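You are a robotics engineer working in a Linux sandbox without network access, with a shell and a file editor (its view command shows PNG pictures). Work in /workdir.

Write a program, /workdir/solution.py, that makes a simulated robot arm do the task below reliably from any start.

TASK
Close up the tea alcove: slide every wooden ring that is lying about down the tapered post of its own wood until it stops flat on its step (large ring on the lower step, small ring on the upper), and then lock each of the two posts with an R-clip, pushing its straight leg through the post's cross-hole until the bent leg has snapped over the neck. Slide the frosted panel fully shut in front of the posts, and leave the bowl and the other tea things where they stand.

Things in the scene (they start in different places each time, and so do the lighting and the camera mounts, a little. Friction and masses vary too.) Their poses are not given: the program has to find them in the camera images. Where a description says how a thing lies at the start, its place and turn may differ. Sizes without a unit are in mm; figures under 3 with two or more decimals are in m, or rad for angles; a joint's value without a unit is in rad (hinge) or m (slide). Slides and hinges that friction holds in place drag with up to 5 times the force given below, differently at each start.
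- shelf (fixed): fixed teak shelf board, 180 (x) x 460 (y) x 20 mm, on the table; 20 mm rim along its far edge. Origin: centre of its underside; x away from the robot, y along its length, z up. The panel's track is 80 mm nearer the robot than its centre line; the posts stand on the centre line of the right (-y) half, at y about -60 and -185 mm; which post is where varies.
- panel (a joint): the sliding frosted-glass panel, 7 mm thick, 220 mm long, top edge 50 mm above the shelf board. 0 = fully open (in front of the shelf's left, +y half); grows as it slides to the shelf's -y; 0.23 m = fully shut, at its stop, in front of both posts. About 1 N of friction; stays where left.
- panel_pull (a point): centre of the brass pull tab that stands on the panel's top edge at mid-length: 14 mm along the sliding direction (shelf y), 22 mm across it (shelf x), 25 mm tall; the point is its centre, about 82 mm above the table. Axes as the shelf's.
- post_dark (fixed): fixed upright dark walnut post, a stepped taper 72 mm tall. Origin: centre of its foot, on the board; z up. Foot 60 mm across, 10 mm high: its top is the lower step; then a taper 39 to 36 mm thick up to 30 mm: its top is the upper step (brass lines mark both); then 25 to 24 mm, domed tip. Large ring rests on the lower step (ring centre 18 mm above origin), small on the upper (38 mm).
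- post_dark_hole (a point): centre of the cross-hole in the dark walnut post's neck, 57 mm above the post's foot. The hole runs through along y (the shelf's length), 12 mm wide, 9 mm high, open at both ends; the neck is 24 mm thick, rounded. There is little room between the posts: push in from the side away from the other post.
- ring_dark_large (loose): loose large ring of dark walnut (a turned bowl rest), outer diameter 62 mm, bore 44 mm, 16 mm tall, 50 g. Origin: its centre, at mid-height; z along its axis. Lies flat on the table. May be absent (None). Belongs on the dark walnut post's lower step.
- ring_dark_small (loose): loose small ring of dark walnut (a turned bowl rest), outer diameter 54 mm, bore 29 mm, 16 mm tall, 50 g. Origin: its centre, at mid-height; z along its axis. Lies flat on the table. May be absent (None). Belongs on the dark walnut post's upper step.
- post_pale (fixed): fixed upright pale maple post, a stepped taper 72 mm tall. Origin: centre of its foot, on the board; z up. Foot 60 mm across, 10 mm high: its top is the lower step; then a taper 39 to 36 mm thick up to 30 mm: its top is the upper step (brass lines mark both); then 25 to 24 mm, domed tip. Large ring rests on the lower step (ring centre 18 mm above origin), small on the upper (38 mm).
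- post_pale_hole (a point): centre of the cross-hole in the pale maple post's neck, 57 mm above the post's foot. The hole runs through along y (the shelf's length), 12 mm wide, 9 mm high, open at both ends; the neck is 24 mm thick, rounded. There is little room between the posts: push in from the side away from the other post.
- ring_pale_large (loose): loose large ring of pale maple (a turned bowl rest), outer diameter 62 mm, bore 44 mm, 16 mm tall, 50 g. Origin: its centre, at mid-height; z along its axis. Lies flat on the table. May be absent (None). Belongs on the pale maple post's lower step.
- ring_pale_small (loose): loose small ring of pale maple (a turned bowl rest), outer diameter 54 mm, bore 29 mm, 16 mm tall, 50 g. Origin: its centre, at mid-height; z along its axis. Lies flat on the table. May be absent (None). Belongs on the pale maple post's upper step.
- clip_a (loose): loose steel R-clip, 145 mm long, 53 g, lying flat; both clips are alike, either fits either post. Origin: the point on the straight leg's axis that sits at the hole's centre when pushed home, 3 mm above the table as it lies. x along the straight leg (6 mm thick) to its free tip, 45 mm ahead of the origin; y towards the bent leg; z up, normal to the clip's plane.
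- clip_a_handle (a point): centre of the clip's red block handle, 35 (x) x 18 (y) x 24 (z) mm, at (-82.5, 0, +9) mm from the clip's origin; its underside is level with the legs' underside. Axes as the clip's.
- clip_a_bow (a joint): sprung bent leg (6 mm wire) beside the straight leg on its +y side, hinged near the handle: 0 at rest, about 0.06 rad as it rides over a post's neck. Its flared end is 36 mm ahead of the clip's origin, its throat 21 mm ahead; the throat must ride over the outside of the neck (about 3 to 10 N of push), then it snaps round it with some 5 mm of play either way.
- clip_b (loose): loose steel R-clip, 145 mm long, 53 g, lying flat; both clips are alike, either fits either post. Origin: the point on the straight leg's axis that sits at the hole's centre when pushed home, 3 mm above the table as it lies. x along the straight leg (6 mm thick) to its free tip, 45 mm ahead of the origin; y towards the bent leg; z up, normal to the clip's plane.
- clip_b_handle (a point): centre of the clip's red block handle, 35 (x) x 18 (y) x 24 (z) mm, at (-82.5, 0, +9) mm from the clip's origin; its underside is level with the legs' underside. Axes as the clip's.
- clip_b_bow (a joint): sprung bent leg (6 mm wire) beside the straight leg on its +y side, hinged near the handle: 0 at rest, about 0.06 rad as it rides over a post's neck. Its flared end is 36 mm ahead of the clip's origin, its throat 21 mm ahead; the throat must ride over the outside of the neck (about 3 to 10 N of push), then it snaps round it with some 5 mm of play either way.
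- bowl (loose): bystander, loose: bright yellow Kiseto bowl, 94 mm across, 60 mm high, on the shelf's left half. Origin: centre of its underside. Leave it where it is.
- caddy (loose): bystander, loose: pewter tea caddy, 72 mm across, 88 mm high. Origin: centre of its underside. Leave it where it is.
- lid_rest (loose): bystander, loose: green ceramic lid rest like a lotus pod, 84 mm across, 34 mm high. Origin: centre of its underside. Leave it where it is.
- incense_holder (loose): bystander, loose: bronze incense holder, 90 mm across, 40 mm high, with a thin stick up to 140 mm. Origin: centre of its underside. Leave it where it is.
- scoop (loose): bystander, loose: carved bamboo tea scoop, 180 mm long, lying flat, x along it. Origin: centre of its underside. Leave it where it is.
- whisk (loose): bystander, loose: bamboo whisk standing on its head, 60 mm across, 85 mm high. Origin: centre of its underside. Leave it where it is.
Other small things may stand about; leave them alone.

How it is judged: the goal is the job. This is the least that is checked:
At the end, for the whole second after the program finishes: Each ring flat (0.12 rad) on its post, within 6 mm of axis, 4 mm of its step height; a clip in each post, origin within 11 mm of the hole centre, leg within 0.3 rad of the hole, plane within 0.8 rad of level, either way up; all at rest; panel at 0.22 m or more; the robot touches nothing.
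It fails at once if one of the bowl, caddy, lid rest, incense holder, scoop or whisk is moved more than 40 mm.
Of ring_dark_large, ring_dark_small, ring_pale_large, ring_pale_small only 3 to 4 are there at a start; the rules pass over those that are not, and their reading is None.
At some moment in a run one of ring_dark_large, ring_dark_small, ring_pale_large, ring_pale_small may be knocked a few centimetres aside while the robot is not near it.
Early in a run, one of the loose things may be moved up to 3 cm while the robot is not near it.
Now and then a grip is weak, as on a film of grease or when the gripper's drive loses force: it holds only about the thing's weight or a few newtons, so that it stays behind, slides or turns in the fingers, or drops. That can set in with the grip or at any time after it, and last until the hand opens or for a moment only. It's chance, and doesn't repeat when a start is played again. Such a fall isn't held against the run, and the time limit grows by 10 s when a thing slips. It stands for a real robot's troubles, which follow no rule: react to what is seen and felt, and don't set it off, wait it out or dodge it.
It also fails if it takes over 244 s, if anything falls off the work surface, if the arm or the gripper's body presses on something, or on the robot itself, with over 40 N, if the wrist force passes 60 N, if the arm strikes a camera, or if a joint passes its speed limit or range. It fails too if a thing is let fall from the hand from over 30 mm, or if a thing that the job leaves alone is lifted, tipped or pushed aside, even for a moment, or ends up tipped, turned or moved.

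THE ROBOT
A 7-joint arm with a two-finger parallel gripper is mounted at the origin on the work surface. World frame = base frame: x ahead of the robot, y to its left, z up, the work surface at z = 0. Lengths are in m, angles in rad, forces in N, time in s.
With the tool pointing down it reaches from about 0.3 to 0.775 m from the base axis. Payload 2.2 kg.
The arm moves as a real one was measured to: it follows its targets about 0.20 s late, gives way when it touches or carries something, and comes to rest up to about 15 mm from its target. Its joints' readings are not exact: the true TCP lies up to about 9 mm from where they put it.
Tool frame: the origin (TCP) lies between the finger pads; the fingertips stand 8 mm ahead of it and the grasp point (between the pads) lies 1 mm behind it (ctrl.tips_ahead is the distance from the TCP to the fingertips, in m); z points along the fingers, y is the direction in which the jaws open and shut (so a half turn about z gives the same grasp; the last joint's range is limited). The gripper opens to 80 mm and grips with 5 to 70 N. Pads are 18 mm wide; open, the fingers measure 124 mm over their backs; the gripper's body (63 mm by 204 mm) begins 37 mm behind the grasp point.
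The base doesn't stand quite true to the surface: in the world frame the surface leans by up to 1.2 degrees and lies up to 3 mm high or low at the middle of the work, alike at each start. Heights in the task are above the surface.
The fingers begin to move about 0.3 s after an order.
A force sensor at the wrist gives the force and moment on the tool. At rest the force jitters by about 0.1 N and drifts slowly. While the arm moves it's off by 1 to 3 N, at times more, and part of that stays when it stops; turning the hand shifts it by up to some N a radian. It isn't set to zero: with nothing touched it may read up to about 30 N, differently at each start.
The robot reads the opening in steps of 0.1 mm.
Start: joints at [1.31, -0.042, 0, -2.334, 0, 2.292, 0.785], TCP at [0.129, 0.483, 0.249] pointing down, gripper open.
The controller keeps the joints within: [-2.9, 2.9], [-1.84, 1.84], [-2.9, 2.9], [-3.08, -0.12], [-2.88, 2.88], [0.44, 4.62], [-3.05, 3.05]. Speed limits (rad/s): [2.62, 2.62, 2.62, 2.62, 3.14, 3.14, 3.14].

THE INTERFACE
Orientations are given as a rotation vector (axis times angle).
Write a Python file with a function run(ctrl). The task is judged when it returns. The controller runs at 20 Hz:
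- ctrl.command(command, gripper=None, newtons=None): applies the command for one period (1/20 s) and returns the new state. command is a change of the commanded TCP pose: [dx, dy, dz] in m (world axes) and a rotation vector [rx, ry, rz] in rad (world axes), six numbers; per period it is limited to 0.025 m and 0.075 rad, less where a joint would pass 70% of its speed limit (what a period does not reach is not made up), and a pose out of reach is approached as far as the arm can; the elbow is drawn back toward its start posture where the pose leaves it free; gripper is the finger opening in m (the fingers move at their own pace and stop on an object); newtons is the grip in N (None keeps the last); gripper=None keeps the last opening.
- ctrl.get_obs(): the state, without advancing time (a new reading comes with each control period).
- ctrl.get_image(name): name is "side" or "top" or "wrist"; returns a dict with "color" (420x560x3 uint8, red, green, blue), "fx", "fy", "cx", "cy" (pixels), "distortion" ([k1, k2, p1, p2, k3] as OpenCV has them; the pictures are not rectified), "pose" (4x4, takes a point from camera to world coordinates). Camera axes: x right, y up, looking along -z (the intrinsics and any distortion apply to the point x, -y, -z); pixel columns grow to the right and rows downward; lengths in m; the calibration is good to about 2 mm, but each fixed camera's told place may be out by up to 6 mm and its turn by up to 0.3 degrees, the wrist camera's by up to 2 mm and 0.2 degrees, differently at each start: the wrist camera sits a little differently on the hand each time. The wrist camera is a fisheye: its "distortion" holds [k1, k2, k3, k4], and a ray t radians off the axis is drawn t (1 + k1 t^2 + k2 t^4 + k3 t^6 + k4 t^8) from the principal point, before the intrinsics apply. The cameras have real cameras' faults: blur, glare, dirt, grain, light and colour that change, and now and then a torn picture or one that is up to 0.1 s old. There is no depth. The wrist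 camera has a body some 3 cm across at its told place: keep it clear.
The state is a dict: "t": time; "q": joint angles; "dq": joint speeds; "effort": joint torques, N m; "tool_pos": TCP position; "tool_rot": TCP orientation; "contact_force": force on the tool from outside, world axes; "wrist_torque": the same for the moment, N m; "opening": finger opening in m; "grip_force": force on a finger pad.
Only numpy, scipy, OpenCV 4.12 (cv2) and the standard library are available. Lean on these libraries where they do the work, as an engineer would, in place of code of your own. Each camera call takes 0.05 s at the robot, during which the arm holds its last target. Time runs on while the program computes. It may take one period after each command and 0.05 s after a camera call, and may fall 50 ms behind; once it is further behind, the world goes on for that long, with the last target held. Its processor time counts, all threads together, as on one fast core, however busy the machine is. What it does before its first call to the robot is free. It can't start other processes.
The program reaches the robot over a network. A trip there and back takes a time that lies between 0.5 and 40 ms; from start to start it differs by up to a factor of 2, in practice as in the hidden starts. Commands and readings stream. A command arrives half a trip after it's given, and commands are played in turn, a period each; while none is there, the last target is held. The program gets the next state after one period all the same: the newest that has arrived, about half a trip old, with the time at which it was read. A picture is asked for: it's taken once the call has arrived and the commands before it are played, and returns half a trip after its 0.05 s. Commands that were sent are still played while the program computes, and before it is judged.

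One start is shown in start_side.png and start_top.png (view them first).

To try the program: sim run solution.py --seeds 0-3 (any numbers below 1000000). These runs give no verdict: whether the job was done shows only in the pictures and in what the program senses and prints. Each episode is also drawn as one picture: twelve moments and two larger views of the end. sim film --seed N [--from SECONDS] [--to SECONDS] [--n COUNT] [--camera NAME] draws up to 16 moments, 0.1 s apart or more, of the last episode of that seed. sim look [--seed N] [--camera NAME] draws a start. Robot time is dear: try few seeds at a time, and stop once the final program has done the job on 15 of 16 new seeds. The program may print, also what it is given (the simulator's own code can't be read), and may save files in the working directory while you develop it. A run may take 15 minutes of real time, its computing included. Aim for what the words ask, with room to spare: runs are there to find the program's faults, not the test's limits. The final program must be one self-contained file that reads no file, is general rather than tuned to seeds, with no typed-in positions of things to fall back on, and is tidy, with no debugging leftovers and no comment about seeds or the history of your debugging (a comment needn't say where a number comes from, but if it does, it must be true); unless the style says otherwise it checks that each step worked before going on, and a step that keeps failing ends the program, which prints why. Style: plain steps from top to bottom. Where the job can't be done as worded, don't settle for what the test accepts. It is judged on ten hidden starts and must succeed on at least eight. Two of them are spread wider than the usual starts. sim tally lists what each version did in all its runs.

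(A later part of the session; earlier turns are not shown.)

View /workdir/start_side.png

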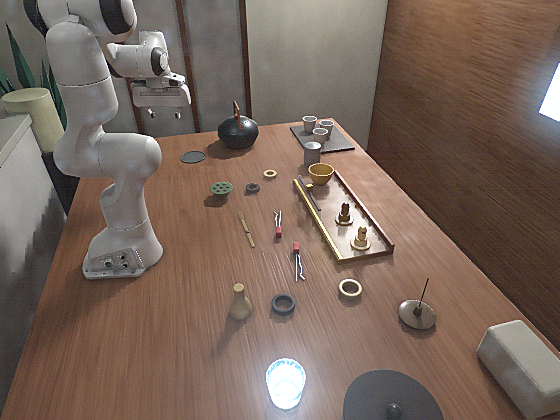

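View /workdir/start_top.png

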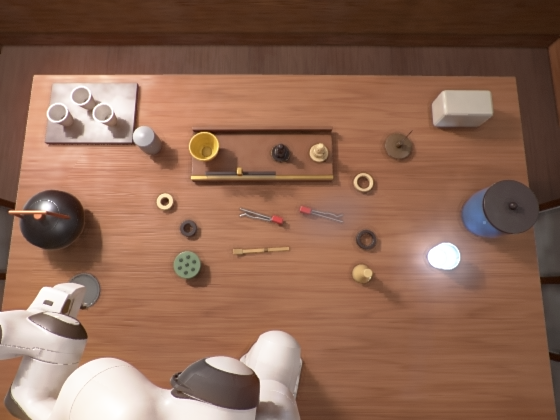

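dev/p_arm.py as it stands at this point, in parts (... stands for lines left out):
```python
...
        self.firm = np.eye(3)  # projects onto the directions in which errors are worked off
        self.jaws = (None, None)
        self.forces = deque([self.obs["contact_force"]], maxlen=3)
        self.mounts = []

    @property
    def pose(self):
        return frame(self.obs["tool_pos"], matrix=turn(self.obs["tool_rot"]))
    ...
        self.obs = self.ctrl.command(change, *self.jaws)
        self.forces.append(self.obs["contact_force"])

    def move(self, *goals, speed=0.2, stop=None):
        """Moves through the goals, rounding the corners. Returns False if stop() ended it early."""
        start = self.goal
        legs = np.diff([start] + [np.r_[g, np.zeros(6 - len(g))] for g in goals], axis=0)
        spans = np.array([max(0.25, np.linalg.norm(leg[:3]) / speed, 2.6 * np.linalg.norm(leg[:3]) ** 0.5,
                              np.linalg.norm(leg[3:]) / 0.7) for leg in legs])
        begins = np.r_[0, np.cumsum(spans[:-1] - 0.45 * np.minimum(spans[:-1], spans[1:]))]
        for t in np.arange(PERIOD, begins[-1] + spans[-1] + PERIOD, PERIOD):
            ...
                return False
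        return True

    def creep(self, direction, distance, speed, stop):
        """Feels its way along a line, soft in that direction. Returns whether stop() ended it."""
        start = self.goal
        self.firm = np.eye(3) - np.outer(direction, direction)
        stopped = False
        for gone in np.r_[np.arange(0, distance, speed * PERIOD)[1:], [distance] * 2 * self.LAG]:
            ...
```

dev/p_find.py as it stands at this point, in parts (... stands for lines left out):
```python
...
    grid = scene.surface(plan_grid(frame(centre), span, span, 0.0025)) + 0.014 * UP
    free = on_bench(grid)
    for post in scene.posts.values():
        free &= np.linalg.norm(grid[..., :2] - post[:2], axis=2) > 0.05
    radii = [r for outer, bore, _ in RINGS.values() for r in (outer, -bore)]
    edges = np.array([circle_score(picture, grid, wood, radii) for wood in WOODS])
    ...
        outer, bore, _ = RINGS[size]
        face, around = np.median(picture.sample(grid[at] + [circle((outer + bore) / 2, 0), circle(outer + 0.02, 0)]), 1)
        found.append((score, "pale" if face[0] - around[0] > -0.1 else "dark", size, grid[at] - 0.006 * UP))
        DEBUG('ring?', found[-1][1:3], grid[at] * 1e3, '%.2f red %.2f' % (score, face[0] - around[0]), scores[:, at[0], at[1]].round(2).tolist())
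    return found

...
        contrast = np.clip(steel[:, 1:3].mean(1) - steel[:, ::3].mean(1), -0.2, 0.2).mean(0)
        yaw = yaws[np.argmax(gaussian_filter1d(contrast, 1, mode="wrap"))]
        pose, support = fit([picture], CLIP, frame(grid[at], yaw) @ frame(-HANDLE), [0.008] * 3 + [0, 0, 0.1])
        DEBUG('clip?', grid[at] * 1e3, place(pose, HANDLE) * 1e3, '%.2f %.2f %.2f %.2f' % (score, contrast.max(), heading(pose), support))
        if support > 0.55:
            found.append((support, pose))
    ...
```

```bash
cd /workdir; python3 - <<'E'
def sub(s,a,b):
    assert s.count(a)==1,(s.count(a),a); return s.replace(a,b)
s=open('dev/p_arm.py').read()
s=sub(s,"speed=0.2, stop","speed=0.24, stop"); s=sub(s,"np.linalg.norm(leg[3:]) / 0.7","np.linalg.norm(leg[3:]) / 0.8")
s=sub(s,'''    def creep(self, direction, distance, speed, stop):
        """Feels its way along a line, soft in that direction. Returns whether stop() ended it."""
        start = self.goal
        self.firm = np.eye(3) - np.outer(direction, direction)''','''    def creep(self, direction, distance, speed, stop, guided=False):
        """Feels its way along a line, and returns whether stop() ended it.

        The arm is left soft along the line, and across it too if the load has a guide of its own.
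        """
        start = self.goal
        self.firm = (np.eye(3) - np.outer(direction, direction)) * (not guided)''')
s=sub(s,"        self.mounts = []\n","        self.mounts = []\n        self.gripped_at = None  # the goal at which the thing in the hand was picked up\n")
open('dev/p_arm.py','w').write(s)

s=open('dev/p_find.py').read()
s=sub(s,"axis=2) > 0.05","axis=2) > 0.042")
s=sub(s,", scores[:, at[0], at[1]].round(2).tolist())",")")
s=s.replace("        DEBUG('clip?'","        if support > .4: DEBUG('clip?'")
open('dev/p_find.py','w').write(s)

s=open('dev/p_job.py').read()
s=sub(s,"        self.stick = None\n","        self.stick = None\n        self.pull = PULL_OPEN  # the pull tab's place along the shelf\n        self.panel_shut = False\n")
s=sub(s,"        self.jaw_middle","        self.tried = set()  # rings and posts that have been worked on before\n        self.jaw_middle")
s=sub(s,'''[((TRACK, -0.025, z), (TRACK, 0.23, z)) for z in (0.03, 0.05, 0.07)]
        lines += [((TRACK - 0.01, 0.08, 0.095), (TRACK - 0.01, 0.125, 0.095)),
''','''[((TRACK - 0.004, self.pull - 0.11, z), (TRACK - 0.004, self.pull + 0.11, z)) for z in (0.03, 0.05, 0.07)]
        lines += [((TRACK - 0.011, self.pull - 0.007, 0.095), (TRACK - 0.011, self.pull + 0.007, 0.095)),
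''')
s=sub(s,'''    def stick_points''','''    def see_pull(self, picture):
        position = find_pull(picture, self.shelf)[:3, 3]
        self.pull = place(np.linalg.inv(self.shelf), position)[1]
        return position

    def stick_points''')
s=sub(s,"scene.shelf)\n\n\ndef locate_rings","scene.shelf)\n    scene.see_pull(pictures[0])\n\n\ndef locate_rings")
a=s.index('def set_down');b=s.index('# ---------------------------------------------------------------- looking round')
s=s[:a]+'''def let_go(arm, opening):
    arm.grip(opening)
    arm.gripped_at, arm.point = None, np.zeros(3)


def clear_hand(arm, scene):
    """Puts whatever is in the hand back where it was picked up, and rises."""
    z, goal = scene.table + HIGH, arm.gripped_at
    if goal is not None and arm.obs["opening"] > 0.008:
        arm.move(at_height(arm.goal, z))
        arm.move(at_height(goal, z))
        arm.jaws = (0.0, 12)  # lightly, so that a thing that hangs askew can right itself on the table
        arm.settle()
        touches = pressed(arm, -UP, 9)
        if arm.move(at_height(goal, goal[2] + 0.015), speed=0.07, stop=touches):
            arm.creep(-UP, 0.015, 0.025, touches)
        arm.relax()
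    let_go(arm, min(0.08, arm.obs["opening"] + 0.018))
    arm.move(at_height(arm.goal, z))


def check_held(arm, width, what):
    if abs(arm.obs["opening"] - width) > 0.004:
        raise StepFailed(f"{what} is not in the fingers")


'''+s[b:]
s=sub(s,"        self.shelf = None\n","        self.shelf = None\n        self.table = 0.0\n")
s=sub(s,'''    """Grips a ring by its upper half. Returns the goal at which it was gripped."""
    radius, bore, _ = RINGS[size]
    arm.jaws = (0.08, None)
    for search in (False, True):
        if search:
            locate_rings(arm, scene)
        if (wood, size) in scene.rings:
            picture = look_down_on(arm, scene, scene.rings[wood, size])
            seen = [r[3] for r in find_rings(picture, scene, scene.rings[wood, size], 0.13) if r[1:3] == (wood, size)]
            if seen:
                break
    else:
        raise StepFailed("the ring is not to be seen")
    centre = scene.rings[wood, size] = seen[0]

''','''    """Grips a ring by its upper half, with the hand turned to where there is most room."""
    radius, bore, _ = RINGS[size]
''').replace("def pick_ring(arm, scene, wood, size):",'''def sight_ring(arm, scene, wood, size):
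    """A picture from above a ring and its centre; the table is searched if it is not where it was last."""
    for search in (False, True):
        if search:
            locate_rings(arm, scene)
        if (wood, size) in scene.rings:
            picture = look_down_on(arm, scene, scene.rings[wood, size])
            for _, *kind, centre in find_rings(picture, scene, scene.rings[wood, size], 0.15):
                if kind == [wood, size]:
                    scene.rings[wood, size] = centre
                    return picture, centre
    raise StepFailed("the ring is not to be seen")


def pick_ring(arm, scene, wood, size):''')
s=sub(s,'''    radius, bore, _ = RINGS[size]
    obstacles''','''    radius, bore, _ = RINGS[size]
    arm.jaws = (0.08, None)
    picture, centre = sight_ring(arm, scene, wood, size)
    obstacles''')
s=sub(s,'''    arm.grip(0.0, 35)
    check_held(arm, 2 * radius, "the ring")
    return arm.goal
''','''    arm.grip(0.0, 35)
    check_held(arm, 2 * radius, "the ring")
    arm.gripped_at = arm.goal
''')
s=sub(s,'''def ring_in_hand(picture, wood, size, expected):
''','''def ring_in_hand(arm, picture, wood, size, expected):
    """The held ring's pose in the tool frame."""
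    check_held(arm, 2 * RINGS[size][0], "the ring")
''')
s=sub(s,'''    return held, support > 0.35 and -held[2, 2] > np.cos(0.2)
''','''    if support < 0.35 or -held[2, 2] < np.cos(0.2):
        raise StepFailed("the ring has turned in the fingers")
    return held
''')
a=s.index('def ring_hiders');b=s.index('    scene.jaw_middle.append')
s=s[:a]+'''def ring_hiders(scene):
    """The seated rings, made as large as their play on the posts."""
    return [scene.posts[wood] + turned(*[(RINGS[size][0] + 0.002, RINGS[size][2] + z) for z in (-0.008, 0.008)])
            for wood, size in scene.seated]


def ring_is_seated(arm, scene, wood, size):
    """Looks at the post aslant, where the ring's height shows, and if need be from a second place."""
    post, yaw = scene.posts[wood], heading(scene.shelf)
    seat = frame(post + RINGS[size][2] * UP, yaw)
    hiders = [post + solid for solid, _ in post_shape(wood)] + ring_hiders(scene)
    z = scene.table + 0.165
    for side in ((0.16, -0.16) if wood == scene.inner else (-0.16, 0.16)):
        picture = arm.look_from(at_height(arm.goal, z), camera_over(place(seat, (-0.09, side, 0)), z, yaw))
        pose, support = fit([picture], ring_shape(wood, size), seat, [0.0015, 0.0015, 0.004, 0.03, 0.03, 0], 0.004, hiders)
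        SHOW([picture], ring_shape(wood, size), pose, None, hiders)
        DEBUG('seated?', (pose[:3, 3] - seat[:3, 3]) * 1e3, 'tilt %.2f sup %.2f' % (np.arccos(min(1, pose[2, 2])), support))
        if support > 0.4 and np.linalg.norm(pose[:3, 3] - seat[:3, 3]) < 0.005:
            return True
    return False


def slide_ring_on(arm, scene, wood, size):
    seat, post = RINGS[size][2], scene.posts[wood]
    picture = arm.look_from(at_height(arm.goal, scene.table + LOW))
    held = ring_in_hand(arm, picture, wood, size, frame((0, 0, TIPS), matrix=FLIP))

    # Stop short of the post with the camera above it, and measure ring and post in one picture.
    others = scene.fixtures()
    others = others[np.linalg.norm(others[:, :2] - post[:2], axis=1) > 0.035]
    yaw = roomiest_yaw(others, post + (seat + 0.02) * UP, 0.08, heading(scene.shelf))
    front = place(frame(post, heading(scene.shelf)), (-0.16, 0, 0))
    z = scene.cruise(arm.goal, front, 0.06)
    rise = [at_height(arm.goal, z)] if z > arm.goal[2] + 0.01 else []
    picture = arm.look_from(*rise, [*front[:2], z, yaw], camera_over(post, scene.table + LOW, yaw))
    scene.tried.add((wood, size))
    held = ring_in_hand(arm, picture, wood, size, held)
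'''+s[b:]
a=s.index('    else:\n        set_down(arm, scene, gripped_at)\n        raise StepFailed("the ring does not');b=s.index('# ---------------------------------------------------------------- clips')
s=s[:a]+'''    else:
        raise StepFailed("the ring does not go down the post")
    let_go(arm, 0.078)


def thread_ring(arm, scene, wood, size):
    if not ((wood, size) in scene.tried and ring_is_seated(arm, scene, wood, size)):
        pick_ring(arm, scene, wood, size)
        slide_ring_on(arm, scene, wood, size)
        if not ring_is_seated(arm, scene, wood, size):
            raise StepFailed("the ring is not on its step")
    scene.seated.append((wood, size))
    scene.rings.pop((wood, size), None)


'''+s[b:]
a=s.index('def choose_grip')
s=s[:a]+'''def choose_grip(scene, picture, clip, push_costs):
    """The best way to grip a lying clip, as (cost, grip); a cost of 9 or more means there is none."""
    obstacles = scene.obstacles(picture, clip, CLIP_SHADOW)
    options = []
    for grip, push_cost in zip(GRIPS, push_costs):
        goal = hand_goal(clip @ hand_on_clip(grip))
        crowded = crowding(obstacles, goal, grip[1] + 0.025)
        barred = crowded > 0.75 or push_cost > 1.3 or not reachable(goal)
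        options.append((crowded ** 2 + push_cost + grip[3] + 9 * barred, grip))
    DEBUG('grips', ['%.2f' % o[0] for o in options], np.round(push_costs, 2).tolist())
    return min(options)


def sight_clips(arm, scene):
    """A picture of the clips that lie about, and their poses; the table is searched if none is in it."""
    for search in (False, True):
        if search:
            locate_clips(scene, survey(arm), 2)
        if scene.clips:
            middle = np.mean([place(clip, HANDLE / 2) for clip in scene.clips], axis=0)
            picture = look_down_on(arm, scene, middle)
            seen = [pose for _, pose in find_clips(picture, scene, middle, 0.28)]
            if len(seen) >= len(scene.clips) or seen and search:
                scene.clips = seen[:2]
                return picture, scene.clips
    raise StepFailed("no clip is to be seen")


def close_on_clip(arm, clip, grip):
    goal = hand_goal(clip @ hand_on_clip(grip))
    arm.move(at_height(goal, goal[2] + 0.03))
    arm.settle(0.002)
    lower(arm, goal, "the hand")
    arm.settle(0.001)
    arm.grip(0.0, 65)
    check_held(arm, grip[1], "the clip")


def pick_clip(arm, scene, wood):
    """Grips the clip that suits a post best, and returns the grip. The panel is shut first if it is in the way."""
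    push_costs = [plan_push(scene, wood, hand_on_clip(grip), grip[1])[0] for grip in GRIPS]
    while True:
        picture, clips = sight_clips(arm, scene)
        (cost, grip), best = min((choose_grip(scene, picture, clip, push_costs), i) for i, clip in enumerate(clips))
        if cost < 9:
            break
        if scene.panel_shut:
            raise StepFailed("there is no room to grip a clip in a way that suits the post")
        shut_panel(arm, scene)

    clip = clips[best]
    arm.jaws = (grip[1] + 0.025, None)
    goal = hand_goal(clip @ hand_on_clip(grip))
    picture = arm.look_from(at_height(goal, arm.goal[2]), at_height(goal, goal[2] + 0.07))
    for reach in (0.012, 0.004):
        clip, support = fit([picture], CLIP, clip, [0.006] * 3 + [0.01, 0.01, 0.08], reach)
    DEBUG('clip fit', place(clip, HANDLE) * 1e3, '%.2f' % support)
    SHOW([picture], CLIP, clip)
    if support < 0.45:
        raise StepFailed("the clip is not where it was")
    close_on_clip(arm, clip, grip)
    arm.gripped_at = arm.goal
    return grip


def clip_in_hand(arm, picture, scene, grip, expected):
    """The held clip's pose in the tool frame; from now on it is the leg's tip that the arm keeps on its path."""
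    check_held(arm, grip[1], "the clip")
    centred = expected.copy()
    centred[1, 3] += np.median(scene.jaw_middle) - place(expected, HANDLE)[1]
    about_handle = [(solid - HANDLE, material) for solid, material in CLIP]
    slack = [0.0005, 0.002, 0.002] if grip[0] else [0.002, 0.0005, 0.002]
    pose, support = fit([picture], about_handle, picture.hand @ centred @ frame(HANDLE), slack + [0.03] * 3, 0.006)
    SHOW([picture], about_handle, pose)
    held = np.linalg.inv(picture.hand) @ pose @ frame(-HANDLE)
    DEBUG('clip in hand', place(held, HANDLE) * 1e3, place(held, CLIP_TIP) * 1e3, '%.2f' % support)
    if support < 0.5 or np.linalg.norm(place(held, CLIP_TIP) - place(expected, CLIP_TIP)) > 0.012:
        raise StepFailed("the clip has turned in the fingers")
    arm.point = place(held, CLIP_TIP)
    return held


def bring_clip(arm, scene, wood, grip):
    """Carries the clip to just before the hole. Returns its pose in the hand and its pose when home."""
    picture = arm.look_from(at_height(arm.goal, scene.table + LOW))
    held = clip_in_hand(arm, picture, scene, grip, np.linalg.inv(hand_on_clip(grip)))
    cost, home = plan_push(scene, wood, np.linalg.inv(held), grip[1])
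    DEBUG('plan %.2f' % cost, rotvec(frame((0, 0, 0), heading(scene.shelf) + np.pi / 2 * (1 if wood == scene.outer else -1))[:3, :3].T @ home[:3, :3]).round(2).tolist())
    ready = hand_goal(home @ frame((-STAND_OFF, 0, 0)) @ np.linalg.inv(held))
    z = scene.cruise(arm.goal, ready, 0.14)
    arm.move(at_height(arm.goal, z), at_height(ready, z))
    arm.settle(0.002)
    scene.tried.add(wood)
    held = clip_in_hand(arm, arm.look(), scene, grip, held)

    # Before the hole, measure the post once more, from where the hand now is.
    lower(arm, hand_goal(home @ frame((-STAND_OFF, 0, 0.002)) @ np.linalg.inv(held)), "the clip")
    arm.settle(0.002)
    picture = arm.look()
    hiders = ring_hiders(scene) + [place(picture.hand @ held, solid) for solid, _ in CLIP]
    hiders += [post + solid for other, post in scene.posts.items() if other != wood for solid, _ in post_shape(other)]
    pose, support = fit([picture], post_shape(wood), frame(scene.posts[wood]), [0.0015] * 3 + [0] * 3, 0.004, hiders)
    DEBUG('post at hole', (pose[:3, 3] - scene.posts[wood]) * 1e3, '%.2f' % support)
    SHOW([picture], post_shape(wood), pose, None, hiders)
    if support > 0.4:
        home[:3, 3] = pose[:3, 3] + HOLE * UP
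    return held, home


def short_of_home(arm, held, home):
    return (home[:3, 3] - (arm.pose @ held)[:3, 3]) @ home[:3, 0]


def feed_leg(arm, scene, grip, held, home):
    """Feeds the straight leg into the hole, trying beside the spot if it butts. Returns the clip's pose in the hand."""
    along, entered = home[:3, 0], CLIP_TIP[0] - 0.002
    for side, up in [(0, 0), (0, 3), (0, -3), (0, 6), (0, -6), (4, 1.5), (-4, 1.5), (4, -2), (-4, -2)]:
        arm.move(hand_goal(home @ frame((0.002 - STAND_OFF, side / 1000, up / 1000)) @ np.linalg.inv(held)))
        arm.settle(0.001, 2.0)
        butts = pressed(arm, along, 3.5)
        f0 = arm.force
        arm.creep(along, STAND_OFF - entered + 0.008, 0.012,
                  lambda: TRACE(arm, home, held, f0) or butts() or short_of_home(arm, held, home) < entered)
        DEBUG('feed', side, up, '%.1f' % (short_of_home(arm, held, home) * 1e3), (arm.force - f0) @ home[:3, :3])
        if short_of_home(arm, held, home) < entered + 0.006:
            return held
        arm.relax()
        picture = arm.look_from(arm.goal - np.r_[0.006 * along, 0, 0, 0])
        now = clip_in_hand(arm, picture, scene, grip, held)
        if np.linalg.norm(place(now, CLIP_TIP) - place(held, CLIP_TIP)) > 0.003:
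            held = now
    raise StepFailed("the leg does not find the hole")


def push_home(arm, grip, held, home):
    """Pushes until the bent leg has snapped over the neck, and lets go."""
    along = home[:3, 0]
    jammed = pressed(arm, along, 20)
    f0 = arm.force
    arm.creep(along, short_of_home(arm, held, home) + 0.035, 0.02,
              lambda: TRACE(arm, home, held, f0) or jammed() or short_of_home(arm, held, home) < 0.002)
    arm.relax()
    arm.hold(0.2)
    DEBUG('pushed', '%.1f' % (short_of_home(arm, held, home) * 1e3), (arm.force - f0) @ home[:3, :3])
    let_go(arm, grip[1] + 0.015)


def clip_on_post(arm, scene, wood):
    """The pose of the clip whose leg is in a post's hole, or None."""
    yaw = heading(scene.shelf)
    hole = frame(scene.posts[wood] + HOLE * UP, yaw + (np.pi / 2 if wood == scene.outer else -np.pi / 2))
    z = scene.table + 0.165
    picture = arm.look_from(at_height(arm.goal, z), camera_over(place(hole, (-0.06, 0, 0)), z, yaw))
    grid = plan_grid(hole @ frame((-0.1, 0, -0.005)), 0.05, 0.04, 0.002)
    red = cv2.GaussianBlur(picture.sample(grid) @ np.float32(MATERIALS["red"][0]), (0, 0), 4)
    handle = grid[next(peaks(red, 1, 1))[1]]
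    towards = hole[:3, 3] - handle
    hiders = [scene.posts[wood] + post_shape(wood)[-1][0]]
    fits = []
    for roll in (-0.3, 0.3):
        clip = frame(hole[:3, 3], np.arctan2(towards[1], towards[0])) @ frame((0, 0, 0), matrix=turn([0, -0.18, 0]) @ turn([roll, 0, 0]))
        clip = clip @ frame((-HANDLE[0] - np.linalg.norm(towards), 0, 0))
        for reach in (0.008, 0.003):
            clip, support = fit([picture], CLIP, clip, [0.006, 0.002, 0.001, 0.2, 0.06, 0.06], reach, hiders)
        fits.append((support, clip))
    support, clip = max(fits, key=lambda found: found[0])
    SHOW([picture], CLIP, clip, None, hiders)
    local = np.linalg.inv(hole) @ clip
    DEBUG('clip on post', local[:3, 3] * 1e3, rotvec(local[:3, :3]).round(2).tolist(), 'leg %.2f' % np.arccos(local[0, 0]), '%.2f' % support)
    return clip if support > 0.45 and np.linalg.norm(place(np.linalg.inv(clip), hole[:3, 3])[1:]) < 0.007 else None


def is_home(scene, wood, clip):
    return clip is not None and np.linalg.norm(clip[:3, 3] - scene.posts[wood] - HOLE * UP) < 0.01


def lock_post(arm, scene, wood):
    clip = clip_on_post(arm, scene, wood) if wood in scene.tried else None
    if clip is None:
        grip = pick_clip(arm, scene, wood)
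        picked_up = arm.gripped_at[:2]
        held, home = bring_clip(arm, scene, wood, grip)
        held = feed_leg(arm, scene, grip, held, home)
        scene.clips.sort(key=lambda other: np.linalg.norm(place(other, HANDLE)[:2] - picked_up))
        del scene.clips[0]
        push_home(arm, grip, held, home)
        clip = clip_on_post(arm, scene, wood)
    if clip is not None and not is_home(scene, wood, clip):
        # It has slipped with its leg in the hole: take it again as it hangs, and finish the push.
        grip = GRIPS[1] if wood == scene.outer else GRIPS[0]
        arm.jaws = (grip[1] + 0.02, None)
        arm.move(at_height(hand_goal(clip @ hand_on_clip(grip)), scene.table + HIGH))
        close_on_clip(arm, clip, grip)
        home = frame(scene.posts[wood] + HOLE * UP, matrix=clip[:3, :3])
        push_home(arm, grip, np.linalg.inv(hand_on_clip(grip)), home)
        clip = clip_on_post(arm, scene, wood)
    if not is_home(scene, wood, clip):
        raise StepFailed("the clip is not home")


# ---------------------------------------------------------------- the panel

def shut_panel(arm, scene):
    yaw, along = heading(scene.shelf), -scene.shelf[:3, 1]
    z = scene.table + 0.165
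    arm.jaws = (0.06, None)
    over = place(scene.shelf, (TRACK, scene.pull, 0))
    pull = scene.see_pull(arm.look_from(at_height(arm.goal, z), [*over[:2], z, yaw]))
    arm.move([*pull[:2], scene.table + PULL_HEIGHT + 0.035, yaw])
    arm.settle()
    lower(arm, [*pull[:2], scene.table + PULL_HEIGHT + 0.005, yaw], "the fingers")
    arm.settle(0.002)
    arm.grip(0.0, 30)
    check_held(arm, 0.014, "the pull tab")

    stopped = pressed(arm, along, 11)
    f0 = arm.force
    if not arm.creep(along, max(0.005, scene.pull - PULL_SHUT - 0.015), 0.07, stopped, guided=True):
        DEBUG('panel force', (arm.force - f0))
        arm.creep(along, 0.07, 0.025, stopped, guided=True)
    at_stop = stopped()
    DEBUG('panel', at_stop, place(np.linalg.inv(scene.shelf), arm.pose[:3, 3]) * 1e3, arm.force - f0)
    arm.relax()
    arm.hold(0.2)
    let_go(arm, 0.05)
    scene.see_pull(arm.look_from(at_height(arm.goal, z)))
    if not at_stop or scene.pull > PULL_SHUT + 0.007:
        raise StepFailed("the panel is not at its stop")
    scene.panel_shut = True


# ---------------------------------------------------------------- the job

def attempt(name, step, arm, scene, *args, tries=4):
    """Runs a step until it works, and ends the program if it keeps failing."""
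    for _ in range(tries):
        try:
            step(arm, scene, *args)
            print(f"{arm.obs['t']:5.1f} s  {name}: done")
            return
        except StepFailed as trouble:
            print(f"{arm.obs['t']:5.1f} s  {name}: {trouble}")
            reason = str(trouble)
            clear_hand(arm, scene)
    raise StepFailed(f"could not {name} in {tries} tries; {reason}")


def run(ctrl):
    cv2.setNumThreads(1)
    arm, scene = Arm(ctrl), Scene()
    try:
        attempt("measure the shelf", measure_shelf, arm, scene)
        attempt("find the rings and clips", take_stock, arm, scene)
        for wood, size in sorted(scene.rings, key=lambda ring: ring[1] == "small"):
            attempt(f"thread the {size} {wood} ring", thread_ring, arm, scene, wood, size)
        for wood in (scene.outer, scene.inner):
            attempt(f"lock the {wood} post", lock_post, arm, scene, wood)
        if not scene.panel_shut:
            attempt("shut the panel", shut_panel, arm, scene)
    except StepFailed as trouble:
        print(f"Stopping: {trouble}")
    arm.hold(0.3)
'''
open('dev/p_job.py','w').write(s)
s=open('dev/p_job.py').read()
s=sub(s,", (np.array(costs[5:17]) * 10))",")")
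open('dev/p_job.py','w').write(s)
E
time bash dev/go.sh 17,2,0,11; grep -v 'ring?' log.txt
```

```text
seed 17: ran (149.24 s, 1.02 s of it while the program computed)
  peaks (forces smoothed over 0.04 s; joint_speed as a share of its limit): {'wrist_N': 17.42, 'joint_speed': 0.56}
  printed:
       [6.8] post dark [ 637.5 -297.5   20. ] [ 652.2 -316.4   25.6] 0.72
       [6.8] post pale [ 640. -175.   20.] [ 655.8 -188.9   22.8] 0.85
       [6.8] stick [ 630.9 -435.6   12.2] [ 632.  -436.7    4.6] 0.63 0.75
       [6.8] pull [-79.7  82.3  82.4] 0.43 0.67
      6.8 s  measure the shelf: done
       [17.8] rings {('dark', 'large'): array([ 466., -276.,   12.]), ('pale', 'large'): array([555., 367.,  12.]), ('pale', 'small'): array([417., 260.,  12.])}
       [17.8] clip? [513.5 -61.2  18.2] [514.7 -55.   19.3] 0.58 0.20 2.15 0.76
       [17.8] clip? [439.9 159.7  18.2] [435.6 166.2  16. ] 0.67 0.20 0.59 0.98
       [17.8] clip? [517.9 -41.3  18.2] [516.7 -40.3  17.6] 0.49 0.20 2.14 0.94
       [17.8] clip? [432.3 169.   18.2] [433.7 172.2  18.2] 0.55 0.20 0.58 0.89
     17.8 s  find the rings and clips: done
       [20.5] yaw -0.53 liked -0.53 cost 0.00
       [23.1] ring fit [ 469.  -273.7   12.2] [ 467.2 -270.2    7.2] 0.79
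       [27.3] touch True [-0.7  5.9  1.9]
       [31.2] ring in hand [-0.2 -1.6  9.2] tilt 0.02 sup 0.81
       [31.2] yaw 0.50 liked -0.03 cost 0.03
       [34.2] ring in hand [ 0.2 -1.8  8.4] tilt 0.02 sup 0.74
       [34.2] post again [-1.   2.6  0. ] 0.96
       [39.2] slide False -0.3 [ 0.9 -4.9  0.3]
       [43.1] seated? [-0.3  1.   1.5] tilt 0.00 sup 0.58
     43.1 s  thread the large dark ring: done
       [47.3] yaw 1.11 liked 0.59 cost 0.04
       [49.1] ring fit [497.3 375.   12.2] [493.1 374.4  13. ] 0.89
       [53.2] touch True [-0.9  3.7  3. ]
       [56.4] ring in hand [-6.8 -1.6  8.9] tilt 0.03 sup 0.80
       [56.4] yaw -0.81 liked -0.03 cost 0.05
       [60.9] ring in hand [-6.8 -1.8  8.9] tilt 0.02 sup 0.88
       [60.9] post again [0.9 1.1 0.1] 1.00
       [65.9] slide False 2.2 [ 0.  -6.1 -2.2]
       [69.9] seated? [2.3 1.1 0.5] tilt 0.00 sup 0.93
     69.9 s  thread the large pale ring: done
       [72.9] yaw 2.65 liked 0.56 cost 0.43
       [76.8] ring fit [417.3 260.   12.2] [416.2 256.6  11.4] 0.88
       [80.8] touch True [0.6 3.  3.3]
       [84.7] ring in hand [-2.5 -0.8 10.3] tilt 0.04 sup 0.79
       [84.7] yaw -0.03 liked -0.03 cost 0.00
       [90.1] ring in hand [-2.8 -1.5 10.5] tilt 0.05 sup 0.83
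       [90.1] post again [ 0.8  3.3 -0. ] 1.00
       [94.0] slide True 30.5 [ 1.6 -1.7 -8.5]
       [96.8] slide True 29.4 [ 3.  -0.7 -8.7]
       [100.4] slide False 1.0 [ 0.4 -2.5 -1. ]
       [104.3] seated? [1.7 0.7 1.5] tilt 0.00 sup 0.95
    104.3 s  thread the small pale ring: done
       [106.4] clip? [517.2 -41.3  18.2] [515.8 -38.3  16. ] 0.51 0.20 2.15 0.91
       [106.4] clip? [433.2 165.7  18.2] [433.4 169.9  15.2] 0.45 0.20 0.59 0.95
       [106.4] clip? [607.2 -80.3  38.2] [602.4 -86.   44.5] 0.19 0.19 1.55 0.52
       [106.4] grips ['10.81', '10.62', '11.19'] [1.64, 1.46, 1.46]
       [106.4] grips ['12.89', '12.71', '13.06'] [1.64, 1.46, 1.46]
       [109.4] pull [-80.9  83.1  82.4] 0.35 0.97
       [117.9] panel force [-7.9  5.2  2.2]
       [120.1] panel True [ -80.1 -113.2   86.1] [-8.9 11.3  3.2]
       [122.7] pull [ -80.5 -105.1   82.4] 0.35 0.99
    122.7 s  lock the dark post: the panel is not at its stop
       [126.9] clip? [518.4 -41.5  18.2] [515.2 -38.2  15.2] 0.51 0.20 2.15 0.89
       [126.9] clip? [434.4 165.5  18.2] [433.3 170.   14.4] 0.43 0.20 0.59 0.96
       [126.9] grips ['10.82', '10.62', '11.20'] [1.64, 1.46, 1.46]
       [126.9] grips ['12.89', '12.71', '10.99'] [1.64, 1.46, 1.46]
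       [130.1] pull [ -80.7 -105.3   82.4] 0.34 1.00
       [136.1] panel force [-1.5  2.8  2.7]
       [137.3] panel True [ -80.1 -113.1   87.3] [-1.8 11.2  3.2]
       [139.8] pull [ -80.7 -110.1   82.4] 0.34 1.00
       [143.1] clip? [518.1 -41.4  18.2] [515.4 -38.1  16.1] 0.51 0.20 2.15 0.91
       [143.1] clip? [434.1 165.6  18.2] [433.3 169.8  15.2] 0.43 0.20 0.59 0.94
       [143.1] grips ['10.81', '10.61', '11.24'] [1.64, 1.46, 1.46]
       [143.1] grips ['12.89', '12.71', '11.04'] [1.64, 1.46, 1.46]
    143.1 s  lock the dark post: there is no room to grip a clip in a way that suits the post
       [144.8] clip? [518.2 -41.4  18.2] [515.9 -38.5  16.4] 0.51 0.20 2.15 0.94
       [144.8] clip? [434.2 165.6  18.2] [433.3 170.   15. ] 0.43 0.20 0.59 0.92
       [144.8] grips ['12.89', '12.71', '11.01'] [1.64, 1.46, 1.46]
       [144.8] grips ['10.82', '10.62', '11.18'] [1.64, 1.46, 1.46]
    144.8 s  lock the dark post: there is no room to grip a clip in a way that suits the post
       [146.5] clip? [518.4 -41.5  18.2] [515.4 -38.2  14.8] 0.51 0.20 2.15 0.92
       [146.5] clip? [434.4 165.5  18.2] [433.3 170.   14.6] 0.44 0.20 0.59 0.95
       [146.5] grips ['10.82', '10.62', '11.19'] [1.64, 1.46, 1.46]
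       [146.5] grips ['12.89', '12.71', '10.99'] [1.64, 1.46, 1.46]
    146.5 s  lock the dark post: there is no room to grip a clip in a way that suits the post
    Stopping: could not lock the dark post in 4 tries; there is no room to grip a clip in a way that suits the post
    KEY 1799227792822720
seed 2: ran (155.58 s, 0.92 s of it while the program computed)
  peaks (forces smoothed over 0.04 s; joint_speed as a share of its limit): {'wrist_N': 13.49, 'joint_speed': 0.64}
  printed:
       [6.0] post dark [645.   0.  20.] [645.4  -7.6  26.4] 0.75
       [6.0] post pale [ 637.5 -125.    20. ] [ 635.2 -133.1   20.9] 0.92
       [6.0] stick [ 610.3 -366.4   11.7] [ 613.3 -368.8    3.7] 0.59 0.32
       [6.0] pull [-82.7 108.9  82.6] 0.36 0.47
      6.0 s  measure the shelf: done
       [15.8] rings {('dark', 'small'): array([ 400., -390.,   12.]), ('dark', 'large'): array([ 600., -362.,   12.]), ('pale', 'small'): array([542., 385.,  12.])}
       [15.8] clip? [478.3 -91.5  17.7] [477.2 -85.6  15.2] 0.20 0.20 -1.60 0.89
       [15.8] clip? [464.   70.2  17.7] [463.9  70.9  11.9] 0.34 0.20 1.56 0.79
       [15.8] clip? [479.  -79.8  17.7] [478.4 -80.7  13.9] 0.30 0.20 -1.60 0.76
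       [15.8] clip? [465.2  64.   17.7] [463.5  68.8  12.7] 0.28 0.20 1.56 0.94
     15.8 s  find the rings and clips: done
       [17.6] yaw -0.54 liked -0.54 cost 1.50
       [19.4] ring fit [ 599.8 -361.5   11.7] [ 599.8 -356.6    7.1] 0.57
       [22.4] touch True [-0.5  1.   2.3]
       [25.5] ring in hand [-1.7 -0.8  9. ] tilt 0.01 sup 0.74
       [25.5] yaw -0.60 liked -0.08 cost 0.03
       [28.6] ring in hand [-2.5 -0.9 10.5] tilt 0.02 sup 0.69
       [28.6] post again [0.3 3.  0. ] 1.00
       [32.5] slide False 1.9 [ 0.  -0.6 -1.9]
       [35.4] seated? [-0.4  0.2 -2.1] tilt 0.00 sup 0.65
     35.4 s  thread the large dark ring: done
       [38.2] yaw 1.06 liked -0.77 cost 0.22
       [41.6] ring fit [ 397.5 -390.    11.7] [ 398.2 -389.9    8. ] 0.81
       [44.6] touch True [-1.4 -0.5  0.6]
       [48.0] ring in hand [ 0.2 -0.7  9.5] tilt 0.02 sup 0.77
       [48.0] yaw -0.08 liked -0.08 cost 0.00
       [50.7] ring in hand [-0.5 -0.7 10.4] tilt 0.04 sup 0.78
       [50.7] post again [-2.8  3.1 -0.3] 0.96
       [54.6] slide False 1.9 [-0.5 -0.2 -1.9]
       [57.5] seated? [1.  0.4 0.6] tilt 0.00 sup 0.84
     57.5 s  thread the small dark ring: done
       [59.4] yaw 0.62 liked 0.62 cost 0.00
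       [61.3] ring fit [512.2 420.   11.7] [508.  418.2  11.6] 0.85
       [64.4] touch True [-0.  -0.4  4.5]
     67.5 s  thread the small pale ring: the ring is not in the fingers
       [70.2] yaw 0.69 liked 0.69 cost 0.00
       [72.0] ring fit [512.2 420.   11.7] [507.6 420.1  12.1] 0.84
       [74.7] touch True [-0.  -0.6  4.2]
       [77.9] ring in hand [-1.9 -1.1  9.7] tilt 0.00 sup 0.75
       [77.9] yaw -0.60 liked -0.08 cost 0.03
       [81.2] ring in hand [-1.8 -1.4  9.7] tilt 0.02 sup 0.68
       [81.2] post again [0.7 2.6 0.1] 1.00
       [84.7] slide True 2.0 [ 0.3 -1.  -2. ]
       [87.6] seated? [ 1.3 -1.  -0.8] tilt 0.00 sup 0.89
     87.6 s  thread the small pale ring: done
       [90.0] clip? [481.  -81.4  17.7] [479.3 -81.5  12.4] 0.33 0.20 -1.61 0.90
       [90.0] clip? [463.   71.6  17.7] [463.5  72.9  12. ] 0.30 0.20 1.57 0.94
       [90.0] grips ['0.22', '9.90', '10.86'] [0.22, 0.22, 0.0]
       [90.0] grips ['0.22', '0.22', '0.36'] [0.22, 0.22, 0.0]
       [94.9] clip fit [467.4  71.3  14.1] 0.87
       [100.5] clip in hand [-0.2 -0.7 10.5] [  2.  130.   15.2] 0.91
       [100.5] plan 0.22 [0.0, 0.0, -0.18]
       [103.0] clip in hand [-0.3 -0.8 10.7] [  3.  129.9  15.4] 0.82
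       [104.6] post at hole [2.3 0.1 1.2] 0.57
       [107.0] feed 0 0 45.9 [ 0.5 -0.3  0.3]
       [109.5] pushed -1.1 [-0.2  0.6 -0.7]
       [114.7] clip on post [-3.5  4.  -1.2] [-0.46, -0.16, 0.0] leg 0.16 0.69
    114.7 s  lock the pale post: done
       [116.9] clip? [479.6 -81.7  17.7] [479.3 -81.4  11.3] 0.31 0.20 -1.61 0.91
       [116.9] clip? [ 674.6 -264.7   17.7] [ 672.8 -260.2   14.9] 0.30 0.14 1.43 0.50
       [116.9] grips ['0.00', '0.00', '0.35'] [0.0, 0.0, 0.0]
       [122.1] clip fit [484.  -80.1  11.9] 0.75
       [127.8] clip in hand [ 0. -1.  9.] [   2.6 -131.7   13.8] 0.87
       [127.8] plan 0.00 [0.0, 0.0, 0.0]
       [129.9] clip in hand [-0.3 -0.9  9.5] [   2.9 -131.6   14. ] 0.84
       [131.1] post at hole [-0.3  0.7 -0.9] 0.40
       [133.2] feed 0 0 46.0 [ 0.2 -0.1  0. ]
       [135.8] pushed -1.2 [-0.   1.9 -0.9]
       [141.2] clip on post [-4.1 -0.5 -1.5] [-0.46, -0.23, -0.02] leg 0.23 0.78
    141.2 s  lock the dark post: done
       [142.8] pull [-83.2 109.5  82.6] 0.35 0.75
       [149.4] panel force [ 3.1  2.4 -5.7]
       [151.0] panel True [ -80.1 -114.2   85.3] [ 5.  11.2 -5.9]
       [153.7] pull [ -80.  -113.6   82.5] 0.27 0.73
    153.7 s  shut the panel: done
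    KEY 1799227835026200
seed 0: ran (147.57 s, 0.99 s of it while the program computed)
  peaks (forces smoothed over 0.04 s; joint_speed as a share of its limit): {'wrist_N': 17.59, 'joint_speed': 0.49}
  printed:
       [6.5] post dark [ 687.5 -147.5   20. ] [ 688.5 -155.6   25.6] 0.80
       [6.5] post pale [697.5 -22.5  20. ] [698.6 -28.6  24.5] 0.84
       [6.5] stick [ 743.8 -370.4   13.1] [ 743.1 -370.6    5.8] 0.74 0.92
       [6.5] pull [-78.7 106.2  82.4] 0.19 0.25
      6.5 s  measure the shelf: done
       [12.9] rings {('pale', 'large'): array([ 495., -181.,   13.]), ('dark', 'small'): array([472., 350.,  13.]), ('pale', 'small'): array([485., 497.,  13.])}
       [12.9] clip? [490.8  -2.   19.1] [489.8  -2.4  15.7] 0.31 0.20 -1.28 0.94
       [12.9] clip? [517.8 148.   19.1] [512.9 155.8  20.9] 0.22 0.19 2.18 0.85
       [12.9] clip? [513.3 156.7  19.1] [511.2 159.7  16.3] 0.27 0.20 2.17 0.92
       [12.9] clip? [672.3 117.7  39.1] [680.3 120.8  34.5] 0.17 0.19 -1.67 0.43
     12.9 s  find the rings and clips: done
       [15.7] yaw 0.70 liked -0.35 cost 0.06
       [18.1] ring fit [ 494.6 -176.4   13.1] [ 492.7 -177.5    8.2] 0.81
       [20.9] touch True [-0.4 -0.1  2.1]
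       [24.2] ring in hand [-0.7 -0.8 10. ] tilt 0.02 sup 0.78
       [24.2] yaw 0.44 liked -0.08 cost 0.03
       [26.5] ring in hand [-0.9 -0.8 10.3] tilt 0.02 sup 0.75
       [26.5] post again [-0.4  0.   0.1] 1.00
       [30.6] slide False 2.2 [-0.7  0.1 -2.2]
       [33.5] seated? [0.8 0.5 0. ] tilt 0.00 sup 0.97
     33.5 s  thread the large pale ring: done
       [35.5] yaw 0.64 liked 0.64 cost 0.02
       [37.3] ring fit [472.3 349.7  13.1] [467.5 348.9  11.1] 0.54
       [40.1] touch True [-0.8 -0.2  3.9]
       [43.2] ring in hand [-2.3 -0.2  9.1] tilt 0.00 sup 0.77
       [43.2] yaw -0.08 liked -0.08 cost 0.00
       [46.6] ring in hand [-3.1 -0.4 10.3] tilt 0.01 sup 0.77
       [46.6] post again [-0.6  1.4  0. ] 0.95
       [49.6] slide True 27.8 [ 1.8 -0.9 -9.3]
       [52.3] slide True 34.1 [  1.3  -0.3 -10.8]
       [54.8] slide False 0.0 [-0.2 -0.6 -0. ]
       [57.8] seated? [-1.5  0.7 -2.9] tilt 0.00 sup 0.78
     57.8 s  thread the small dark ring: done
       [61.8] yaw 1.06 liked 0.80 cost 0.02
       [63.8] ring fit [482.3 494.7  13.1] [480.1 492.5  13.6] 0.86
       [66.7] touch True [-0.  -0.6  3.9]
       [69.8] ring in hand [-2.8 -0.3 10.4] tilt 0.00 sup 0.88
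       [69.8] yaw -0.08 liked -0.08 cost 0.00
       [73.2] ring in hand [-3.4 -0.2 10.9] tilt 0.01 sup 0.74
       [73.2] post again [-1.7  2.1 -0. ] 1.00
       [77.0] slide False 1.4 [-0.4  0.2 -1.4]
       [80.0] seated? [1.9 0.6 2.6] tilt 0.00 sup 0.77
     80.0 s  thread the small pale ring: done
       [81.9] clip? [490.7  -3.1  19.1] [490.1  -1.9  14.5] 0.26 0.20 -1.29 0.94
       [81.9] clip? [514.7 158.9  19.1] [510.4 160.9  16.1] 0.25 0.20 2.17 0.86
       [81.9] grips ['0.04', '0.00', '0.46'] [0.0, 0.0, 0.0]
       [81.9] grips ['0.28', '0.28', '0.84'] [0.0, 0.0, 0.0]
       [87.1] clip fit [493.2  -0.7  14.9] 0.84
       [92.1] clip in hand [-0.6 -0.6  9.3] [   2.2 -131.2   15.8] 0.83
       [92.1] plan 0.00 [0.0, 0.0, 0.0]
       [97.5] clip in hand [-1.  -0.5 10.2] [   2.4 -131.2   14.5] 0.87
       [99.1] post at hole [-0.8  1.2  1.3] 0.57
       [101.7] feed 0 0 45.8 [-0.4 -0.4 -1.7]
       [104.3] pushed 0.1 [ 0.6  1.8 -1.7]
       [106.7] clip on post [-4.2  4.5 -1.4] [-0.39, -0.18, 0.03] leg 0.19 0.70
    106.7 s  lock the dark post: done
       [109.3] clip? [513.1 158.   19.1] [510.8 160.3  17. ] 0.29 0.20 2.17 0.88
       [109.3] grips ['0.28', '0.28', '0.84'] [0.0, 0.0, 0.0]
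       [114.6] clip fit [514.1 162.5  14. ] 0.82
       [119.4] clip in hand [-0.  -0.4  8.7] [  1.8 130.2  15.1] 0.85
       [119.4] plan 0.00 [0.0, 0.0, 0.0]
       [124.7] clip in hand [-0.4 -0.4  8.7] [  2.2 130.2  15.5] 0.80
       [126.0] post at hole [-0.4  1.3 -0.8] 0.42
       [128.4] feed 0 0 45.6 [-0.1  0.2  0.9]
       [130.9] pushed -1.4 [ 0.3 -0.7 -0. ]
       [133.3] clip on post [-4.2  1.7 -0.5] [-0.45, -0.21, -0.03] leg 0.21 0.82
    133.3 s  lock the pale post: done
       [134.9] pull [-81.  118.2  82.4] 0.21 0.69
       [141.7] panel force [ 3.2  0.4 -5.3]
       [143.2] panel True [ -81.1 -113.2   85.1] [ 0.1 11.6 -2.3]
       [145.7] pull [ -81.3 -112.9   82.5] 0.20 0.63
    145.7 s  shut the panel: done
    KEY 1799227813447483
seed 11: ran (161.65 s, 1.07 s of it while the program computed)
  peaks (forces smoothed over 0.04 s; joint_speed as a share of its limit): {'wrist_N': 13.02, 'joint_speed': 0.46}
  printed:
       [6.8] post dark [ 665.  -172.5   20. ] [ 676.9 -181.5   22.6] 0.66
       [6.8] post pale [675.  -47.5  20. ] [687.  -55.   22.5] 0.77
       [6.8] stick [ 712.4 -377.    10.5] [ 711.  -376.     3.3] 0.64 0.88
       [6.8] pull [-81.1  87.7  82.5] 0.35 0.70
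      6.8 s  measure the shelf: done
       [14.0] rings {('dark', 'small'): array([429., 254.,  11.]), ('dark', 'large'): array([ 479., -311.,   11.]), ('pale', 'small'): array([ 389., -321.,   11.])}
       [14.0] clip? [ 480.6 -169.3   16.5] [ 482.2 -163.8   12.4] 0.48 0.20 -2.87 0.88
       [14.0] clip? [ 481.  -162.9   16.5] [ 482.3 -162.8   10.5] 0.48 0.20 -2.89 0.85
       [14.0] clip? [526.  125.1  16.5] [527.3 129.5  14.8] 0.41 0.20 -2.79 0.95
       [14.0] clip? [526.9 133.1  16.5] [528.7 129.7  14. ] 0.51 0.20 -2.82 0.93
     14.0 s  find the rings and clips: done
       [17.6] yaw -0.58 liked -0.58 cost 0.00
       [19.5] ring fit [ 479.1 -311.3   10.5] [ 477.6 -307.8    5.5] 0.69
       [22.6] touch True [-0.6  0.5  3.3]
     26.0 s  thread the large dark ring: the ring is not in the fingers
       [29.0] yaw -0.58 liked -0.58 cost 0.16
       [30.9] ring fit [ 484.1 -311.3   10.5] [ 484.  -307.     5.4] 0.66
       [33.6] touch True [-0.6  0.5  3.3]
       [36.8] ring in hand [-3.6 -0.9 10.7] tilt 0.03 sup 0.66
       [36.8] yaw -0.60 liked -0.08 cost 0.03
       [38.9] ring in hand [-4.2 -1.  11.3] tilt 0.04 sup 0.72
       [38.9] post again [0.3 2.3 0.1] 0.97
       [43.0] slide False 8.5 [-2.6  0.6 -8.5]
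       [44.8] slide False 8.3 [ 0.1  0.  -8.3]
       [46.6] slide False 1.6 [ 0.5 -0.4 -1.6]
       [49.6] seated? [0.4 0.1 0.2] tilt 0.00 sup 0.51
     49.6 s  thread the large dark ring: done
       [52.6] yaw 0.53 liked 0.53 cost 0.00
       [54.5] ring fit [427.  259.1  10.5] [422.  260.7   8.5] 0.71
       [57.5] touch True [ 0.1 -0.4  5.3]
       [60.7] ring in hand [-2.6 -0.3  9.3] tilt 0.01 sup 0.71
       [60.7] yaw -0.08 liked -0.08 cost 0.00
       [63.8] ring in hand [-3.5 -0.4 10.7] tilt 0.02 sup 0.75
       [63.8] post again [-0.4  2.1 -0.2] 0.88
       [67.7] slide False 0.2 [ 1.5 -0.4 -0.2]
       [70.7] seated? [ 0.7 -0.7 -1.5] tilt 0.00 sup 0.61
     70.7 s  thread the small dark ring: done
       [72.9] yaw -0.95 liked -0.69 cost 0.02
       [74.9] ring fit [ 424.1 -311.3   10.5] [ 425.  -307.5    5.3] 0.75
       [77.7] touch True [-0.7  0.2  3.3]
       [81.0] ring in hand [-1.7 -1.1  8.9] tilt 0.01 sup 0.69
       [81.0] yaw -0.08 liked -0.08 cost 0.00
       [83.7] ring in hand [-3.2 -0.9 10.5] tilt 0.01 sup 0.69
       [83.7] post again [0.  1.6 0.1] 1.00
       [87.6] slide False 1.2 [ 1.5 -0.5 -1.2]
       [90.6] seated? [1.8 0.4 2.8] tilt 0.00 sup 0.90
     90.6 s  thread the small pale ring: done
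       [92.7] clip? [ 482.5 -159.7   16.5] [ 483.8 -159.9   14. ] 0.51 0.20 -2.88 0.90
       [92.7] clip? [524.5 125.3  16.5] [525.  130.5  15.8] 0.39 0.20 -2.78 0.90
       [92.7] grips ['10.02', '10.02', '0.57'] [0.0, 0.0, 0.05]
       [92.7] grips ['0.11', '0.11', '9.40'] [0.0, 0.0, 0.05]
       [95.4] clip fit [ 483.4 -155.4    9.6] 0.79
       [100.5] clip in hand [-2.5 -1.   7.3] [ -0.5 129.6  15.4] 0.80
       [100.5] plan 0.00 [0.0, 0.0, 0.0]
       [106.6] clip in hand [-3.3 -0.8  9.3] [ -0.8 129.9  15.7] 0.91
       [108.0] post at hole [ 0.5 -0.8 -0.7] 0.36
       [110.5] feed 0 0 46.0 [-0.4 -0.6 -1.2]
       [113.1] pushed -1.1 [-0.3 -3.3 -2.9]
       [118.5] clip on post [-4.3  4.8 -1.5] [-0.41, -0.18, -0.01] leg 0.18 0.81
    118.5 s  lock the dark post: done
       [120.9] clip? [527.4 129.9  16.5] [526.5 132.4  15.1] 0.41 0.20 -2.79 0.91
       [120.9] grips ['10.04', '10.04', '0.41'] [0.0, 0.0, 0.0]
       [126.1] clip fit [529.8 134.5  12.7] 0.84
       [131.0] clip in hand [ 3.2 -0.6  3.6] [133.4   1.6  15.9] 0.76
       [131.0] plan 0.00 [0.0, 0.0, 0.0]
       [138.0] clip in hand [ 4.4 -0.6  3.3] [134.5   1.8  16.3] 0.86
       [139.4] post at hole [-0.5  1.3 -0.7] 0.64
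       [141.7] feed 0 0 45.5 [ 0.1  0.4 -0. ]
       [144.2] pushed -1.0 [-0.1  0.8  0.5]
       [147.7] clip on post [-5.1  0.7 -1.2] [-0.45, -0.23, 0.0] leg 0.22 0.85
    147.7 s  lock the pale post: done
       [149.2] pull [-81.1  88.4  82.5] 0.25 0.70
       [155.5] panel force [ 4.1  1.7 -5.5]
       [157.0] panel True [ -80.7 -113.2   85.5] [ 0.2 11.5 -1.4]
       [159.7] pull [ -80.7 -113.2   82.4] 0.24 0.81
    159.7 s  shut the panel: done
    KEY 1799227829333433
seed 0 drawn, picture: /workdir/pics/film_37_0.png
seed 2 drawn, picture: /workdir/pics/film_37_2.png
seed 11 drawn, picture: /workdir/pics/film_37_11.png
seed 17 drawn, picture: /workdir/pics/film_37_17.png
4 run

real	3m45.635s
user	0m0.044s
sys	0m0.026s
```

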